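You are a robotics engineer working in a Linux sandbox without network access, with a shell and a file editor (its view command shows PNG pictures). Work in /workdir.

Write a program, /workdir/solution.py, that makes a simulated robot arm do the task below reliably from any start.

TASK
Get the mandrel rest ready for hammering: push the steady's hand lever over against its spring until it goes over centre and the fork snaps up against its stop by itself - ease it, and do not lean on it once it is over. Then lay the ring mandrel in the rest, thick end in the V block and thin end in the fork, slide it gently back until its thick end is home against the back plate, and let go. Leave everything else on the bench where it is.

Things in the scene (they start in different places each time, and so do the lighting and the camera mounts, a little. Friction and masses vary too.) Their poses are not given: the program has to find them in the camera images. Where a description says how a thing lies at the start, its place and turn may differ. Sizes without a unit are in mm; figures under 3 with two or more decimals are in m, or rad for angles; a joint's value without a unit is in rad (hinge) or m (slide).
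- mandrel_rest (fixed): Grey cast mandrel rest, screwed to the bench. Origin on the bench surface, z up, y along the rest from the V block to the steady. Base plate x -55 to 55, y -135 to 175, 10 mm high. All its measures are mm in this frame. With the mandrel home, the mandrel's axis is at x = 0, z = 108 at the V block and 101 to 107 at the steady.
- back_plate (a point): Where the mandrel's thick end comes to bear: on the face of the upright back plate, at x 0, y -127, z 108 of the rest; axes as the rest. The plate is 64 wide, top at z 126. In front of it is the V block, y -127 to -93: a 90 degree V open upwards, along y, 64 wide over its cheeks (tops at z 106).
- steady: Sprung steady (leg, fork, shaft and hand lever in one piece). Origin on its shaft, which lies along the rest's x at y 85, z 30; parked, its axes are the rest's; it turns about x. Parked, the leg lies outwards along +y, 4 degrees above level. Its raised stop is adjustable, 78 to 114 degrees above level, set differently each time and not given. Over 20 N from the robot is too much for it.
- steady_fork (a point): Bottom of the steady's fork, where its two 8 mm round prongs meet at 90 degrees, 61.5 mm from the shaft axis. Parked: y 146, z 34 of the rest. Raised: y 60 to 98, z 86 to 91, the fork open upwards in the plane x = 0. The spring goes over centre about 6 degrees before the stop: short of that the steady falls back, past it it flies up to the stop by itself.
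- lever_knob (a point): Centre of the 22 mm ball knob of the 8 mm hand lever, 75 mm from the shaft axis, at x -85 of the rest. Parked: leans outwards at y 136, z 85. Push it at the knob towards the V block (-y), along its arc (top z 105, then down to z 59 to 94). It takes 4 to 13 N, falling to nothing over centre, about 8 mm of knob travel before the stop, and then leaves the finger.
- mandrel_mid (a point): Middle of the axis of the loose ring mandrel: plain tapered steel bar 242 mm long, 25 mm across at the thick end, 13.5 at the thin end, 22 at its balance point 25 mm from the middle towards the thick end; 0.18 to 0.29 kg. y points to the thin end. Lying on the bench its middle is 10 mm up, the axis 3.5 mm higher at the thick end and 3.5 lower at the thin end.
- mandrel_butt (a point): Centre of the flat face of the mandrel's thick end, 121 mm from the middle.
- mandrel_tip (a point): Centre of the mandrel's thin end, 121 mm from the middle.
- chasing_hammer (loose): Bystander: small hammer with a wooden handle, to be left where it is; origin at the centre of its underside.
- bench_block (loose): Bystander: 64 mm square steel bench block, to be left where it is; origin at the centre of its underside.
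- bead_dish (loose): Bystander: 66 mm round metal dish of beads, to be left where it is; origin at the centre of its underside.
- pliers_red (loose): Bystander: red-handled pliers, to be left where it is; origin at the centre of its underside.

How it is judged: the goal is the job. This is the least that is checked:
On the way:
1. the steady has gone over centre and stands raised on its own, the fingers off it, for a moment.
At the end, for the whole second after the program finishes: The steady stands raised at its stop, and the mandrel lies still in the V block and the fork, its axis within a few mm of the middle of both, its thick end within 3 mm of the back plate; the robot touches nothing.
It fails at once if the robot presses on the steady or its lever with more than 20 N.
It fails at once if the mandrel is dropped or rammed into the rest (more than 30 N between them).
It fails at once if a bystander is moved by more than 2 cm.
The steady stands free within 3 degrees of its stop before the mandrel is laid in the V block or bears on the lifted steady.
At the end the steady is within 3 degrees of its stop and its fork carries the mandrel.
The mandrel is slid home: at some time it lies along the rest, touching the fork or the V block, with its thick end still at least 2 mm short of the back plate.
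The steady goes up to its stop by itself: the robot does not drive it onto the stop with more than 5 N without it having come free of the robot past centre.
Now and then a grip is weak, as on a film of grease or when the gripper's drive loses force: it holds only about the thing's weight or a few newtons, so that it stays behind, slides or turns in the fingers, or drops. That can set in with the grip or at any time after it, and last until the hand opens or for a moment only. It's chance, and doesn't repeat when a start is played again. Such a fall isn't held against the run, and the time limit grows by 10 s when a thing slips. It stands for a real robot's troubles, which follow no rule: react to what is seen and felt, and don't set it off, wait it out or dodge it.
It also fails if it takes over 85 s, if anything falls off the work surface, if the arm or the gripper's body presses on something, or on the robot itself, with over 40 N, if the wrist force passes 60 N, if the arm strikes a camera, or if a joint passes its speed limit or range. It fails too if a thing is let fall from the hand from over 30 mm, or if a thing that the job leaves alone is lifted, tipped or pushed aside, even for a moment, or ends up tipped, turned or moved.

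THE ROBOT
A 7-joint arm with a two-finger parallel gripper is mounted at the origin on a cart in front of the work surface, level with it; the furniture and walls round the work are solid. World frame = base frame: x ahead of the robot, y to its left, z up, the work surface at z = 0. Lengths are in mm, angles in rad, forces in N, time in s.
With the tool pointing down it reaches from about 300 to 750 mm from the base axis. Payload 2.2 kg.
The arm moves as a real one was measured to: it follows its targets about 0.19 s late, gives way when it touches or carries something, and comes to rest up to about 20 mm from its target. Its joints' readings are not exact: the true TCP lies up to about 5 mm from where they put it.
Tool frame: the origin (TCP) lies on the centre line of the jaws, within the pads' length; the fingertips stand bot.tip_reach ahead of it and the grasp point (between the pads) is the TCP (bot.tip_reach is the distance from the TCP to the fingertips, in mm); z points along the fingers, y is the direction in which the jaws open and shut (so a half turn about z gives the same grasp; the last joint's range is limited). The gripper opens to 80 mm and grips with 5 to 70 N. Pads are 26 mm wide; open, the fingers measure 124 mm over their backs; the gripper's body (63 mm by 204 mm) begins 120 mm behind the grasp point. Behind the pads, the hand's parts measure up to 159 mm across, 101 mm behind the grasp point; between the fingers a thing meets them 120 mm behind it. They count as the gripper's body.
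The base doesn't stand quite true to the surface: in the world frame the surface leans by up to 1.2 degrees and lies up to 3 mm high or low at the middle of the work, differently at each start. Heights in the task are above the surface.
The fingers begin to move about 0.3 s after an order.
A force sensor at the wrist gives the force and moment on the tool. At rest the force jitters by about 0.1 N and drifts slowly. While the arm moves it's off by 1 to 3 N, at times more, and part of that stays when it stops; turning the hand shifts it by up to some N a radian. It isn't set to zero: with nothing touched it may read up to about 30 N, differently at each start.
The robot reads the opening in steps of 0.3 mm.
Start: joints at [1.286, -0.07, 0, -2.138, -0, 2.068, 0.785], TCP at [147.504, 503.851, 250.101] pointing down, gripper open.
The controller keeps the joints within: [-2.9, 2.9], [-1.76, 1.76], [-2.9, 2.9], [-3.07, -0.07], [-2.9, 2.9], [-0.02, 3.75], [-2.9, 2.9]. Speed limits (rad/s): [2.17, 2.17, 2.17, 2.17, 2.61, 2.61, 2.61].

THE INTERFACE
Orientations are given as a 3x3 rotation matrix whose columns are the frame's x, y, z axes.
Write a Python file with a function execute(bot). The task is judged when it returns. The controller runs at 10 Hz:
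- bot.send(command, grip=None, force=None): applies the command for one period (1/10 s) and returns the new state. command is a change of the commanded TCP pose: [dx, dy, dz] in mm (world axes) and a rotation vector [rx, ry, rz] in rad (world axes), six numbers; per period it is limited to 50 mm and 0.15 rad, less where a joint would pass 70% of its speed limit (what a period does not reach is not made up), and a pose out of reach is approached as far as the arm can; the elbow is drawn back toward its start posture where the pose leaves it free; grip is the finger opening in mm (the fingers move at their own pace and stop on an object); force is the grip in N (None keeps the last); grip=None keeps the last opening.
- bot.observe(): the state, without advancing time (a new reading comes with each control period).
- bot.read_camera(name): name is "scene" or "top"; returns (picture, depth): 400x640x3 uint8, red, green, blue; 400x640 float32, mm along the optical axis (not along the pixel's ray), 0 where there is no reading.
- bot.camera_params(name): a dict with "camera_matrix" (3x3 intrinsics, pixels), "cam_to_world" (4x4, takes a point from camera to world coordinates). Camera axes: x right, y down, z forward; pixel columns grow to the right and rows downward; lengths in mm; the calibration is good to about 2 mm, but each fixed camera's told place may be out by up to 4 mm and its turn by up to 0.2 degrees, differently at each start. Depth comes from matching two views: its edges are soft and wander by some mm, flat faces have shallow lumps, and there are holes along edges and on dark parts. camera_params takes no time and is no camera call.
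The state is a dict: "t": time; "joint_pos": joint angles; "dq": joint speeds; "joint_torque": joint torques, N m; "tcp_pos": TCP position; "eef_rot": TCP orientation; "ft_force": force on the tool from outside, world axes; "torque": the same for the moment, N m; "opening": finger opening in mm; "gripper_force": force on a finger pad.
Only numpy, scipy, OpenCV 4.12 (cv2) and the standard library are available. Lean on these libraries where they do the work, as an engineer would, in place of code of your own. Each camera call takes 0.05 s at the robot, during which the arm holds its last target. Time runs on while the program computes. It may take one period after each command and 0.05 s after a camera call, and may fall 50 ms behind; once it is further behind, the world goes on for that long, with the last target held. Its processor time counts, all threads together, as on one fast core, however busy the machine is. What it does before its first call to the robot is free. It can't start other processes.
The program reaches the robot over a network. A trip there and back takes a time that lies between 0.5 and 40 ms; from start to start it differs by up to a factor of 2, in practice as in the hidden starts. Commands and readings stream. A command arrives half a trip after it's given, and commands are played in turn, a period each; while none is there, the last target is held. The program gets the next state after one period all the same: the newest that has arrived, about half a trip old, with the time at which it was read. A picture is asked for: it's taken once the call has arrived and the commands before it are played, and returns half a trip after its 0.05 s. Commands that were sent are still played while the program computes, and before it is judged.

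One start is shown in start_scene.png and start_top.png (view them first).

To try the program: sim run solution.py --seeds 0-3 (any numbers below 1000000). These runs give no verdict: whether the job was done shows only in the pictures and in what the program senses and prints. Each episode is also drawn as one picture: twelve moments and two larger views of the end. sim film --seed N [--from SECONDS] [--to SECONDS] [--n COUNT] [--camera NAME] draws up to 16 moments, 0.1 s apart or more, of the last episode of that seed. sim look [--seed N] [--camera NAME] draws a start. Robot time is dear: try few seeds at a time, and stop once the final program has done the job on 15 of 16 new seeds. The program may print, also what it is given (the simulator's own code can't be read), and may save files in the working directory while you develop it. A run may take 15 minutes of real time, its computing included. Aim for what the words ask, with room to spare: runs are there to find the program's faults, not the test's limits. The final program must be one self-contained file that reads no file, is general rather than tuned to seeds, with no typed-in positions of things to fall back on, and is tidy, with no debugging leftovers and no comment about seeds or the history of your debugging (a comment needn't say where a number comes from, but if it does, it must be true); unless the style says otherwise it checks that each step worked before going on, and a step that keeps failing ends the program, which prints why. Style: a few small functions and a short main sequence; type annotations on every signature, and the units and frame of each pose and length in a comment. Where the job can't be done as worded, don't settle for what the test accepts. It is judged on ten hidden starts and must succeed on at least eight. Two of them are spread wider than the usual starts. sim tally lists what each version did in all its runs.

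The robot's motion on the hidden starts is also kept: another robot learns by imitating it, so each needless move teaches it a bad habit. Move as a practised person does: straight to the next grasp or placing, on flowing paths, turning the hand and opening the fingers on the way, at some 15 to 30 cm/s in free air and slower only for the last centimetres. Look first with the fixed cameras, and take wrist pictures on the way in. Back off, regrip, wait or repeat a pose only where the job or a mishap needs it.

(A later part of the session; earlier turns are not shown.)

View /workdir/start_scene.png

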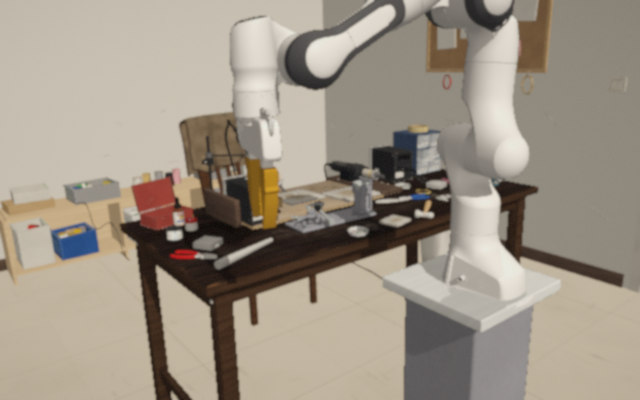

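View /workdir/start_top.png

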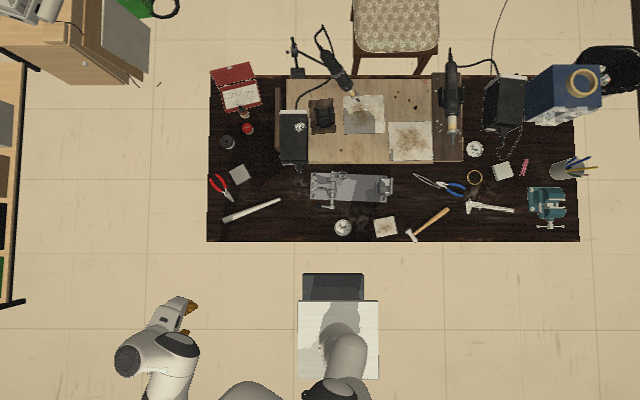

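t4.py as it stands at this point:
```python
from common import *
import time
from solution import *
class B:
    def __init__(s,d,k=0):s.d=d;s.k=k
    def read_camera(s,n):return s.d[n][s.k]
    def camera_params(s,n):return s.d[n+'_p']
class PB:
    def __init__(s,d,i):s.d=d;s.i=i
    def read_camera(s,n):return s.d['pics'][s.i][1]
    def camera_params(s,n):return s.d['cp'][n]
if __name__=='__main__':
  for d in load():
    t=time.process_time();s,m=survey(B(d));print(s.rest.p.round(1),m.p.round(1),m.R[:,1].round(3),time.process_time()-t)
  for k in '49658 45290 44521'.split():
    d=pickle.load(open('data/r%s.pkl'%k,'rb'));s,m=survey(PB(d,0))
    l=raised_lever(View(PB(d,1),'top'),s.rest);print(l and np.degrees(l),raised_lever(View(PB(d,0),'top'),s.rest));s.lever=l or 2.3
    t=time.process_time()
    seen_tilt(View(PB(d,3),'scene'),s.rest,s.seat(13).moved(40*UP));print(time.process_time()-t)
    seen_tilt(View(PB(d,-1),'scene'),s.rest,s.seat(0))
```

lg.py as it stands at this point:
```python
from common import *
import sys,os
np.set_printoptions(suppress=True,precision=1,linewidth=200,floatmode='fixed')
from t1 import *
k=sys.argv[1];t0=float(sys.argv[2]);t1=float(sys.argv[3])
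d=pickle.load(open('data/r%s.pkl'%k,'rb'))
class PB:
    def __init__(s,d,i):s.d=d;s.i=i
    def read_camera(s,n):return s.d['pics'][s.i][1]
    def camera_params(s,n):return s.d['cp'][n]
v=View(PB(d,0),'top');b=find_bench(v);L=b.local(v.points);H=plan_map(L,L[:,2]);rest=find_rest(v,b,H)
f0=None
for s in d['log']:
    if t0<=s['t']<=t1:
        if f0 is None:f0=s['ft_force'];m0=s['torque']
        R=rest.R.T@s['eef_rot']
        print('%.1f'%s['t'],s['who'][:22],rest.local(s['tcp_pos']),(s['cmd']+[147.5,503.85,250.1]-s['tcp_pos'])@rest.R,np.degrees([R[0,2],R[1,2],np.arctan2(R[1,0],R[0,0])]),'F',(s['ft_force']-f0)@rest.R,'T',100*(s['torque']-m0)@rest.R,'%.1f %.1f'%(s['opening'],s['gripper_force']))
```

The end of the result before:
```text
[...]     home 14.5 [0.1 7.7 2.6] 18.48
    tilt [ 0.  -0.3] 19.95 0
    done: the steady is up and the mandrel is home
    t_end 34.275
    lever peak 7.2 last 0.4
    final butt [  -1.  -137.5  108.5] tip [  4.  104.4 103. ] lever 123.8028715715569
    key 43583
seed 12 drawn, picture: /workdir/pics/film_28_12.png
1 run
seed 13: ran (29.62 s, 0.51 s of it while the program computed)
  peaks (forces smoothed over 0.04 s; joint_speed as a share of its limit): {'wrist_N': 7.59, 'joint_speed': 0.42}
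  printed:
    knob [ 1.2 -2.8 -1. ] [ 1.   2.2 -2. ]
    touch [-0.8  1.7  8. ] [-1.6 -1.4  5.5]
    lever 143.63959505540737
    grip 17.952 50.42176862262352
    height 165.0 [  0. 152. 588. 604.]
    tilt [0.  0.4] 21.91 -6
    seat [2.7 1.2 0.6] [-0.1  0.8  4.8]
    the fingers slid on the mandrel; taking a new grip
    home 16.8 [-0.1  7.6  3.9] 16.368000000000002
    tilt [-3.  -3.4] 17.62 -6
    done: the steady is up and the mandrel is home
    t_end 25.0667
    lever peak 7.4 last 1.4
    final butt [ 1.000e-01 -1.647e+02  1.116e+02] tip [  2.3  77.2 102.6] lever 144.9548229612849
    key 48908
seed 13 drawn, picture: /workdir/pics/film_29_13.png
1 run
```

```bash
cd /workdir; cat > v6.py <<'E'
from t4 import *
import sys
rows=[]
for k in sys.argv[1:]:
    k,_,i=k.partition(':');i=int(i or -1)
    d=pickle.load(open('data/r%s.pkl'%k,'rb'));s,m=survey(PB(d,0))
    v=View(PB(d,i),'top');H=Map(v,s.bench);m=find_mandrel(v,H)
    im=cv2.resize(d['pics'][i][1][0][...,::-1],None,fx=6,fy=6,interpolation=2)
    dep=d['pics'][i][1][1];z=col(cloud(dep,d['cp']['top'])[...,2]);z[dep==0]=0;z=cv2.resize(z,None,fx=6,fy=6,interpolation=0)
    if m:
      print(k,s.rest.local(m.world([[0,-121,0],[0,121,0]])).round(1).tolist())
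      for y,c in((-121,(0,0,255)),(121,(0,255,0))):
        p=v.camera.local(m.world([0,y,0]))@v.K.T
        for a in(im,z):cv2.circle(a,tuple(int(6*(q/p[2]+.5)) for q in p[:2]),4,c,-1)
    sl=np.s_[150*6:235*6,270*6:420*6];rows.append(np.hstack([im[sl],z[sl]]))
cv2.imwrite('a.png',np.vstack(rows))
E
python3 v6.py 44012 43583 48908; python3 lg.py 48908 17 26 | cut -c1-150
```

View /workdir/a.png

```text
44012 [[-92.3, -94.7, 12.2], [-60.2, 141.9, 51.8]]
43583 [[-1.0, -137.5, 108.5], [4.0, 104.4, 103.0]]
48908 [[0.1, -164.7, 111.6], [2.3, 77.2, 102.6]]
17.1 lower<lay [  1.0 -18.8 135.7] [ 6.3 -0.1 -1.3] [ -1.0  -0.4 -90.8] F [0.0 0.0 0.0] T [0.0 0.0 0.0] 18.0 49.9
17.2 lower<lay [  2.2 -19.8 130.1] [4.5 0.4 1.2] [ -0.8  -0.5 -90.8] F [ 0.2 -0.4  0.0] T [-0.8 -1.9 -2.2] 18.0 49.9
17.3 lower<lay [  2.7 -20.4 125.1] [3.1 0.9 3.7] [ -0.6  -0.4 -90.9] F [-0.0 -0.0 -0.0] T [-2.0 -0.9 -1.9] 18.0 49.9
17.4 lower<lay [  2.5 -20.5 121.4] [2.6 0.8 5.2] [ -0.4  -0.4 -90.9] F [ 0.2 -0.4 -0.5] T [-2.2  0.7 -0.9] 18.0 49.9
17.5 lower<lay [  2.2 -20.1 118.8] [2.5 0.1 5.7] [ -0.3  -0.3 -90.9] F [-0.1 -0.7  0.2] T [-1.6  3.6 -1.4] 18.0 49.9
17.6 lower<lay [  1.9 -19.5 116.6] [ 2.3 -0.9  5.6] [ -0.1  -0.2 -90.9] F [ 0.1 -0.5  0.3] T [-0.8  4.8 -1.6] 18.0 49.9
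17.7 lower<lay [  1.6 -18.9 114.6] [ 2.2 -2.0  5.4] [  0.0  -0.1 -90.9] F [-0.2 -0.3  0.1] T [ 0.5  3.3 -2.8] 18.0 49.9
17.8 lower<lay [  1.4 -18.9 113.0] [ 2.0 -2.8  4.8] [  0.1  -0.2 -90.8] F [ 0.6 -0.7  0.8] T [-2.9 -3.1  1.2] 18.0 49.9
17.9 lower<lay [  1.7 -19.2 112.1] [ 1.4 -3.1  3.6] [  0.3  -0.3 -90.6] F [ 0.0 -0.4  1.5] T [-1.2 -7.3  3.6] 18.0 49.9
18.0 bear_down<lower [  1.7 -19.4 111.1] [ 1.5 -2.9  3.8] [  0.3  -0.5 -90.4] F [ 0.3 -0.1  1.7] T [  0.2 -11.9   5.4] 18.0 49.9
18.1 bear_down<lower [  1.8 -19.6 110.1] [ 1.5 -2.7  4.0] [  0.4  -0.5 -90.2] F [ 0.6 -0.1  2.0] T [ -3.8 -11.0   4.9] 18.0 49.9
18.2 bear_down<lower [  2.0 -19.8 109.6] [ 1.5 -2.5  4.0] [  0.5  -0.6 -90.1] F [ 0.8 -0.3  1.8] T [ -6.0 -13.2   4.1] 18.0 49.9
18.3 bear_down<lower [  2.2 -19.9 109.2] [ 1.6 -2.4  3.8] [  0.5  -0.6 -90.0] F [ 0.7 -0.3  1.7] T [ -6.3 -13.4   3.9] 18.0 49.9
18.4 bear_down<lower [  2.4 -20.0 108.8] [ 1.7 -2.3  3.4] [  0.5  -0.6 -90.0] F [ 0.5 -0.1  1.8] T [ -8.1 -15.1   5.2] 18.0 49.9
18.5 bear_down<lower [  2.7 -20.1 108.4] [ 1.7 -2.2  3.2] [  0.6  -0.6 -89.9] F [ 0.8 -0.3  2.0] T [ -8.6 -14.9   4.1] 18.0 49.9
18.6 bear_down<lower [  2.8 -20.2 108.2] [ 1.8 -2.1  2.9] [  0.6  -0.6 -89.8] F [-0.1 -0.1  4.5] T [-1.5  7.1  1.6] 18.0 49.9
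18.7 bear_down<slide_home [  2.8 -20.2 108.1] [ 1.8 -9.1  3.6] [  0.6  -0.5 -89.8] F [ 0.1 -0.1  4.6] T [13.3  8.8 -1.4] 19.8 5.0
18.8 bear_down<slide_home [  2.8 -20.6 108.0] [  1.9 -10.7   4.4] [  0.6  -0.4 -89.9] F [0.1 2.4 5.7] T [91.6  1.4 -0.1] 19.8 5.0
18.9 bear_down<slide_home [  2.7 -21.9 107.9] [  2.0 -11.4   5.8] [  0.6  -0.4 -90.0] F [1.3 0.7 2.8] T [ 27.4 -24.0   1.0] 20.1 5.0
19.0 bear_down<slide_home [  2.3 -25.6 107.9] [ 2.9 -9.7  5.6] [  0.7  -0.5 -90.2] F [ 0.2 -0.6  2.5] T [ 1.8  5.9 -1.1] 23.8 0.0
19.1 bear_down<slide_home [  1.4 -30.3 107.9] [ 3.9 -7.0  5.3] [  0.6  -0.6 -90.5] F [ 0.5 -0.5  3.4] T [ 2.8 -5.8 -1.0] 24.8 0.2
19.2 bear_down<slide_home [  1.2 -32.9 107.9] [ 4.4 -6.4  5.4] [  0.7  -0.5 -90.7] F [0.8 0.4 3.0] T [ 18.9 -24.3   0.2] 25.1 0.5
19.3 bear_down<slide_home [  1.2 -33.7 107.9] [ 4.7 -7.6  5.3] [  0.7  -0.5 -90.7] F [1.1 0.3 3.0] T [ 22.8 -25.3  -1.0] 25.1 0.5
19.4 bear_down<slide_home [  1.2 -34.5 107.9] [ 5.2 -8.8  5.3] [  0.7  -0.5 -90.7] F [1.1 0.7 2.7] T [ 24.5 -27.4   0.1] 25.1 0.6
19.5 bear_down<slide_home [  1.2 -35.7 108.0] [ 5.6 -9.6  4.9] [  0.8  -0.4 -90.7] F [0.9 0.6 2.7] T [ 27.9 -26.4   1.3] 25.1 0.6
19.6 bear_down<slide_home [  1.2 -37.5 108.4] [ 5.9 -9.8  4.3] [  0.8  -0.4 -90.7] F [0.9 0.4 2.8] T [ 25.0 -24.5  -0.4] 25.1 0.6
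19.7 bear_down<slide_home [  1.3 -39.7 108.7] [ 6.2 -9.6  3.9] [  0.9  -0.4 -90.7] F [1.1 0.3 2.7] T [ 21.3 -20.6  -0.4] 25.1 0.5
19.8 bear_down<slide_home [  1.4 -42.0 108.8] [ 6.6 -9.3  3.6] [  0.9  -0.5 -90.7] F [0.7 0.2 2.8] T [ 18.2 -14.3  -0.4] 25.1 0.4
19.9 bear_down<slide_home [  1.6 -44.4 108.6] [ 6.7 -8.9  3.6] [  0.9  -0.5 -90.7] F [0.4 0.0 3.0] T [ 15.3 -12.2  -0.7] 25.1 0.3
20.0 bear_down<slide_home [  1.7 -46.8 108.3] [ 6.8 -8.5  3.8] [  0.9  -0.5 -90.8] F [0.7 0.4 3.0] T [11.5 -7.5 -1.6] 25.1 0.2
20.1 bear_down<slide_home [  1.8 -49.2 107.9] [ 6.9 -8.1  4.1] [  0.9  -0.5 -90.8] F [ 0.1 -0.0  2.9] T [ 8.4 -4.0 -1.0] 25.1 0.2
20.2 bear_down<slide_home [  1.9 -51.4 107.6] [ 6.8 -7.9  4.3] [  0.9  -0.6 -90.8] F [-0.3 -0.6  3.3] T [ 6.1 -0.4 -1.3] 25.1 0.1
20.3 bear_down<slide_home [  2.0 -53.6 107.3] [ 6.7 -7.7  4.6] [  0.9  -0.6 -90.8] F [-0.0 -0.3  2.9] T [ 4.8  1.5 -1.1] 25.1 0.1
20.4 open_fingers<slide_hom [  2.0 -55.7 107.1] [0.0 2.6 3.9] [  0.9  -0.6 -90.8] F [ 0.5 -0.6  3.0] T [ 2.4 -3.7 -0.6] 25.1 0.1
20.5 open_fingers<slide_hom [  2.0 -55.9 107.0] [0.1 2.7 4.0] [  0.9  -0.6 -90.7] F [ 0.6 -1.1  3.1] T [-9.9 -1.5 -1.5] 25.1 0.2
20.6 open_fingers<slide_hom [  2.4 -53.8 106.9] [-0.3  0.7  4.1] [  0.9  -0.6 -90.5] F [ 0.1 -0.4  2.3] T [ 1.1  8.1 -1.3] 25.1 0.0
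20.7 open_fingers<slide_hom [  2.7 -52.0 106.7] [-0.6 -1.2  4.2] [  0.9  -0.5 -90.3] F [ 0.1 -0.5  2.7] T [ 1.0  7.9 -1.0] 30.4 0.0
20.8 glide<slide_home [  2.7 -51.3 106.7] [-0.9  0.2  4.7] [  0.9  -0.6 -90.2] F [ 0.1 -0.9  2.8] T [ 1.4  7.0 -3.7] 35.4 0.0
20.9 glide<slide_home [  2.8 -51.1 106.6] [-1.0  7.7  5.1] [  0.9  -0.6 -90.0] F [ 0.0 -0.8  2.9] T [-3.6  8.6 -2.4] 35.9 0.0
21.0 glide<slide_home [  3.2 -48.9 106.5] [-1.3 15.3  5.6] [  0.8  -0.7 -89.7] F [ 0.1 -0.8  2.8] T [-7.1  7.9 -4.3] 35.9 0.0
21.1 glide<slide_home [  4.4 -43.2 106.4] [-2.7 16.4  6.2] [  0.9  -0.5 -89.2] F [ 0.3 -0.3  2.8] T [-3.4  9.0 -2.4] 35.9 0.0
21.2 glide<slide_home [  5.7 -35.7 106.1] [-4.7 13.1  7.0] [  0.9  -0.4 -88.8] F [-0.4 -0.1  2.9] T [ 2.3  7.6 -1.7] 35.9 0.0
21.3 glide<slide_home [  6.7 -29.1 105.9] [-6.7  9.2  7.8] [  0.8  -0.4 -88.8] F [ 0.6 -0.1  2.6] T [ 4.3  7.7 -2.7] 35.9 0.0
21.4 close_fingers<slide_ho [  7.0 -24.3 105.6] [-7.4  4.8  8.0] [  0.7  -0.5 -89.0] F [-0.2 -0.3  3.1] T [ 4.3  6.3 -3.4] 35.9 0.0
21.5 close_fingers<slide_ho [  6.9 -21.5 105.5] [-7.9  2.2  8.2] [  0.6  -0.5 -89.2] F [0.2 0.1 2.6] T [ 4.9  5.5 -4.1] 35.9 0.0
21.6 close_fingers<slide_ho [  6.5 -20.9 105.3] [-8.1  1.7  8.4] [  0.5  -0.6 -89.4] F [ 0.0 -0.4  2.8] T [ 3.2  6.3 -4.0] 35.9 0.0
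21.7 close_fingers<slide_ho [  6.0 -21.0 105.2] [-8.1  1.9  8.5] [  0.4  -0.6 -89.5] F [-0.0 -0.4  2.8] T [ 0.3  7.0 -1.7] 30.6 0.0
21.8 close_fingers<slide_ho [  3.8 -20.9 104.6] [-6.3  2.0  9.1] [ -0.1  -0.6 -89.6] F [-3.6 -1.5  5.0] T [ -8.8 118.7  -3.8] 21.1 1.7
21.9 close_fingers<slide_ho [  3.1 -21.0 104.5] [-5.6  2.2  9.2] [ -0.2  -0.7 -89.6] F [-0.1 -0.3  3.6] T [ 7.2 22.4  2.4] 15.6 50.0
22.0 close_fingers<slide_ho [  3.1 -21.0 104.5] [-5.6  2.3  9.2] [ -0.2  -0.7 -89.7] F [-0.2 -0.3  3.9] T [ 7.3 24.1  4.8] 15.6 50.0
22.1 bear_down<slide_home [  3.1 -21.0 104.5] [-5.6 -4.8  9.5] [ -0.2  -0.7 -89.8] F [ 0.2 -0.3  3.4] T [ 4.2 11.1 -0.6] 19.8 5.0
22.2 bear_down<slide_home [  3.1 -21.1 104.5] [-5.5 -6.7  9.6] [ -0.2  -0.7 -89.8] F [0.5 0.4 3.5] T [25.4  8.2 -3.1] 19.8 5.0
22.3 bear_down<slide_home [  3.1 -21.2 104.5] [-5.3 -8.5  9.8] [ -0.2  -0.7 -89.8] F [0.5 1.5 3.5] T [54.0  2.4 -2.0] 19.8 5.0
22.4 bear_down<slide_home [  2.9 -22.1 104.5] [-4.9 -9.6 10.0] [ -0.2  -0.7 -89.8] F [0.2 0.2 3.0] T [ 7.7  7.7 -4.2] 23.8 0.0
22.5 bear_down<slide_home [  2.4 -25.2 104.5] [-4.3 -8.5  9.9] [ -0.2  -0.7 -90.1] F [ 0.1 -0.5  2.8] T [ 2.4  3.4 -1.1] 24.8 0.0
22.6 bear_down<slide_home [  1.8 -28.5 104.5] [-3.7 -7.2  9.7] [ -0.2  -0.8 -90.3] F [-0.1 -0.3  3.0] T [ 1.1  3.6 -0.6] 25.1 0.0
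22.7 bear_down<slide_home [  1.3 -30.8 104.5] [-3.2 -6.9  9.6] [ -0.2  -0.8 -90.6] F [ 1.1 -0.0  2.5] T [ 20.1 -24.2  -2.5] 25.1 0.5
22.8 bear_down<slide_home [  2.5 -31.5 105.5] [-4.0 -8.2  8.3] [ -0.0  -0.8 -90.6] F [1.4 0.3 1.9] T [  1.7 -15.2   3.8] 19.5 11.1
22.9 bear_down<slide_home [  2.4 -32.3 105.5] [-3.3 -9.4  7.7] [ -0.0  -0.8 -90.7] F [1.6 1.2 2.4] T [ 37.2 -37.0   8.2] 16.4 50.0
23.0 bear_down<slide_home [  2.3 -33.1 105.5] [ -2.5 -10.6   7.3] [ -0.0  -0.8 -90.7] F [2.1 1.4 2.4] T [ 49.8 -55.7   8.0] 16.4 50.0
23.1 bear_down<slide_home [  2.2 -33.9 105.6] [ -1.6 -11.9   6.9] [ -0.0  -0.8 -90.8] F [2.3 1.8 2.3] T [ 54.1 -58.3  10.3] 16.4 50.0
23.2 bear_down<slide_home [  2.1 -35.1 105.7] [ -0.6 -12.7   6.4] [ -0.0  -0.8 -90.9] F [2.0 1.4 2.6] T [ 51.1 -53.9  10.3] 16.4 50.0
23.3 bear_down<slide_home [  2.0 -36.8 105.9] [  0.4 -12.9   5.9] [  0.0  -0.8 -91.1] F [1.9 1.3 2.3] T [ 48.3 -48.6   9.3] 16.4 50.0
23.4 bear_down<slide_home [  1.9 -37.5 105.9] [  1.2 -14.2   5.4] [  0.0  -0.8 -91.1] F [1.8 3.5 2.4] T [109.6 -46.2   6.9] 16.4 50.0
23.5 bear_down<slide_home [  1.9 -37.6 105.9] [  1.9 -16.1   5.1] [  0.0  -0.8 -91.1] F [0.9 4.1 2.9] T [130.3 -19.9   4.4] 16.4 50.0
23.6 bear_down<slide_home [  2.0 -37.7 105.9] [  2.2 -18.1   5.0] [  0.0  -0.8 -91.1] F [0.3 5.1 3.5] T [161.6   0.3   7.5] 16.4 50.1
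23.7 bear_down<slide_home [  2.0 -37.8 105.9] [  2.3 -20.0   5.2] [  0.0  -0.8 -91.2] F [-0.1  5.9  3.8] T [188.8  11.9   5.9] 16.4 50.1
23.8 bear_down<slide_home [  2.0 -37.8 105.9] [  2.2 -21.9   5.5] [  0.0  -0.8 -91.2] F [-0.1  6.8  3.6] T [209.7  10.2   9.6] 16.4 50.1
23.9 open_fingers<let_go [  2.1 -37.8 105.9] [ 0.0 -3.5  3.6] [ -0.0  -0.8 -91.2] F [-0.1  6.6  3.8] T [216.6   8.8   9.2] 16.4 50.1
24.0 open_fingers<let_go [  2.1 -37.3 105.8] [-0.0 -4.0  3.7] [ -0.0  -0.8 -91.1] F [-1.0  0.9  3.7] T [41.4 30.9  5.1] 16.4 50.0
24.1 open_fingers<let_go [  2.1 -37.3 105.8] [-0.0 -4.0  3.7] [ -0.0  -0.8 -91.0] F [-0.7  0.8  3.6] T [36.6 23.9  3.0] 16.4 50.0
24.2 open_fingers<let_go [  2.1 -37.2 105.8] [-0.0 -4.1  3.8] [ -0.1  -0.8 -91.0] F [0.4 0.2 2.7] T [ 16.0 -18.3   0.2] 21.9 0.2
24.3 open_fingers<let_go [  1.9 -37.9 105.4] [ 0.2 -3.5  4.2] [ -0.1  -0.9 -91.0] F [-0.1 -0.3  2.5] T [ 1.2  8.5 -1.2] 31.2 0.0
24.4 glide<let_go [  1.6 -38.3 104.9] [ 0.6 -5.0  8.0] [ -0.2  -0.9 -91.0] F [ 0.3 -0.6  2.7] T [ 0.4  3.3 -2.8] 41.2 0.0
24.5 glide<let_go [  1.5 -38.9 104.8] [ 0.8 -5.1 17.4] [ -0.2  -1.0 -91.0] F [-0.1 -0.4  2.8] T [ 4.3  5.3 -0.4] 47.0 0.0
24.6 glide<let_go [  2.1 -40.1 105.7] [ 0.2 -4.0 31.3] [ -0.1  -1.0 -91.1] F [ 0.1 -0.4  2.3] T [ 3.0  4.7 -2.6] 47.8 0.0
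24.7 glide<let_go [  3.8 -41.4 110.4] [-1.8 -3.0 40.5] [ -0.0  -1.0 -91.1] F [ 0.1 -0.4  1.5] T [ 2.2  3.7 -4.6] 48.0 0.0
24.8 glide<let_go [  5.4 -42.4 120.8] [-4.4 -2.0 41.2] [ -0.0  -1.0 -91.0] F [ 0.1 -0.5  1.8] T [ 2.1  0.8 -1.7] 48.0 0.0
24.9 glide<let_go [  6.3 -43.0 134.8] [-6.6 -0.8 35.5] [  0.0  -1.0 -90.7] F [-0.1 -0.6  3.6] T [ 0.5  3.0 -1.7] 48.0 0.0
25.0 glide<let_go [  6.0 -43.3 148.5] [-7.6 -0.1 26.7] [  0.2  -1.0 -90.5] F [0.1 0.6 3.3] T [ 0.3  2.8 -3.3] 48.0 0.0
25.1 glide<let_go [  4.8 -43.2 158.9] [-7.3  0.2 20.6] [  0.2  -0.9 -90.3] F [-0.0 -0.0  3.0] T [ 0.0  4.5 -2.7] 48.0 0.0
25.2 glide<look_again [  2.3 -42.5 167.6] [ 1.6 -0.3 -0.4] [  0.2  -0.9 -90.1] F [-0.4 -0.8  3.4] T [ 2.7  8.4 -2.4] 48.0 0.0
25.3 glide<look_again [  2.2 -42.0 167.7] [-0.1 -1.5  6.7] [  0.1  -0.8 -90.0] F [ 0.6 -0.4  3.2] T [-3.9 -7.0 -2.9] 48.0 0.0
25.4 glide<look_again [  1.8 -41.3 165.8] [-10.0  -3.5  21.7] [ -0.0  -0.8 -89.9] F [ 0.3 -0.5  2.1] T [ 4.7  2.3 -2.1] 48.0 0.0
25.5 glide<look_again [  0.6 -41.8 166.8] [-25.7  -5.8  28.5] [ -0.2  -0.8 -89.9] F [ 0.3 -0.8  2.1] T [ 5.4 -0.1 -3.5] 48.0 0.0
25.6 glide<look_again [ -2.9 -44.2 172.2] [-46.0  -6.6  28.7] [ -0.4  -0.7 -89.9] F [ 1.3 -1.0  1.8] T [ 5.0 -7.2 -2.2] 48.0 0.0
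25.7 glide<look_again [-12.2 -48.4 180.3] [-63.2  -4.9  27.4] [ -0.4  -0.6 -89.9] F [ 1.9 -0.5  2.8] T [  1.2 -13.2  -3.1] 48.0 0.0
25.8 glide<look_again [-29.8 -52.9 188.8] [-73.0  -2.1  22.9] [ -0.4  -0.5 -90.0] F [ 1.7 -0.9  3.3] T [-3.6 -9.0 -2.9] 48.0 0.0
25.9 glide<look_again [-53.8 -56.5 197.0] [-76.9  -0.0  16.0] [ -0.4  -0.3 -90.0] F [ 0.4 -1.0  3.1] T [-4.1 -2.2 -3.0] 48.0 0.0
```

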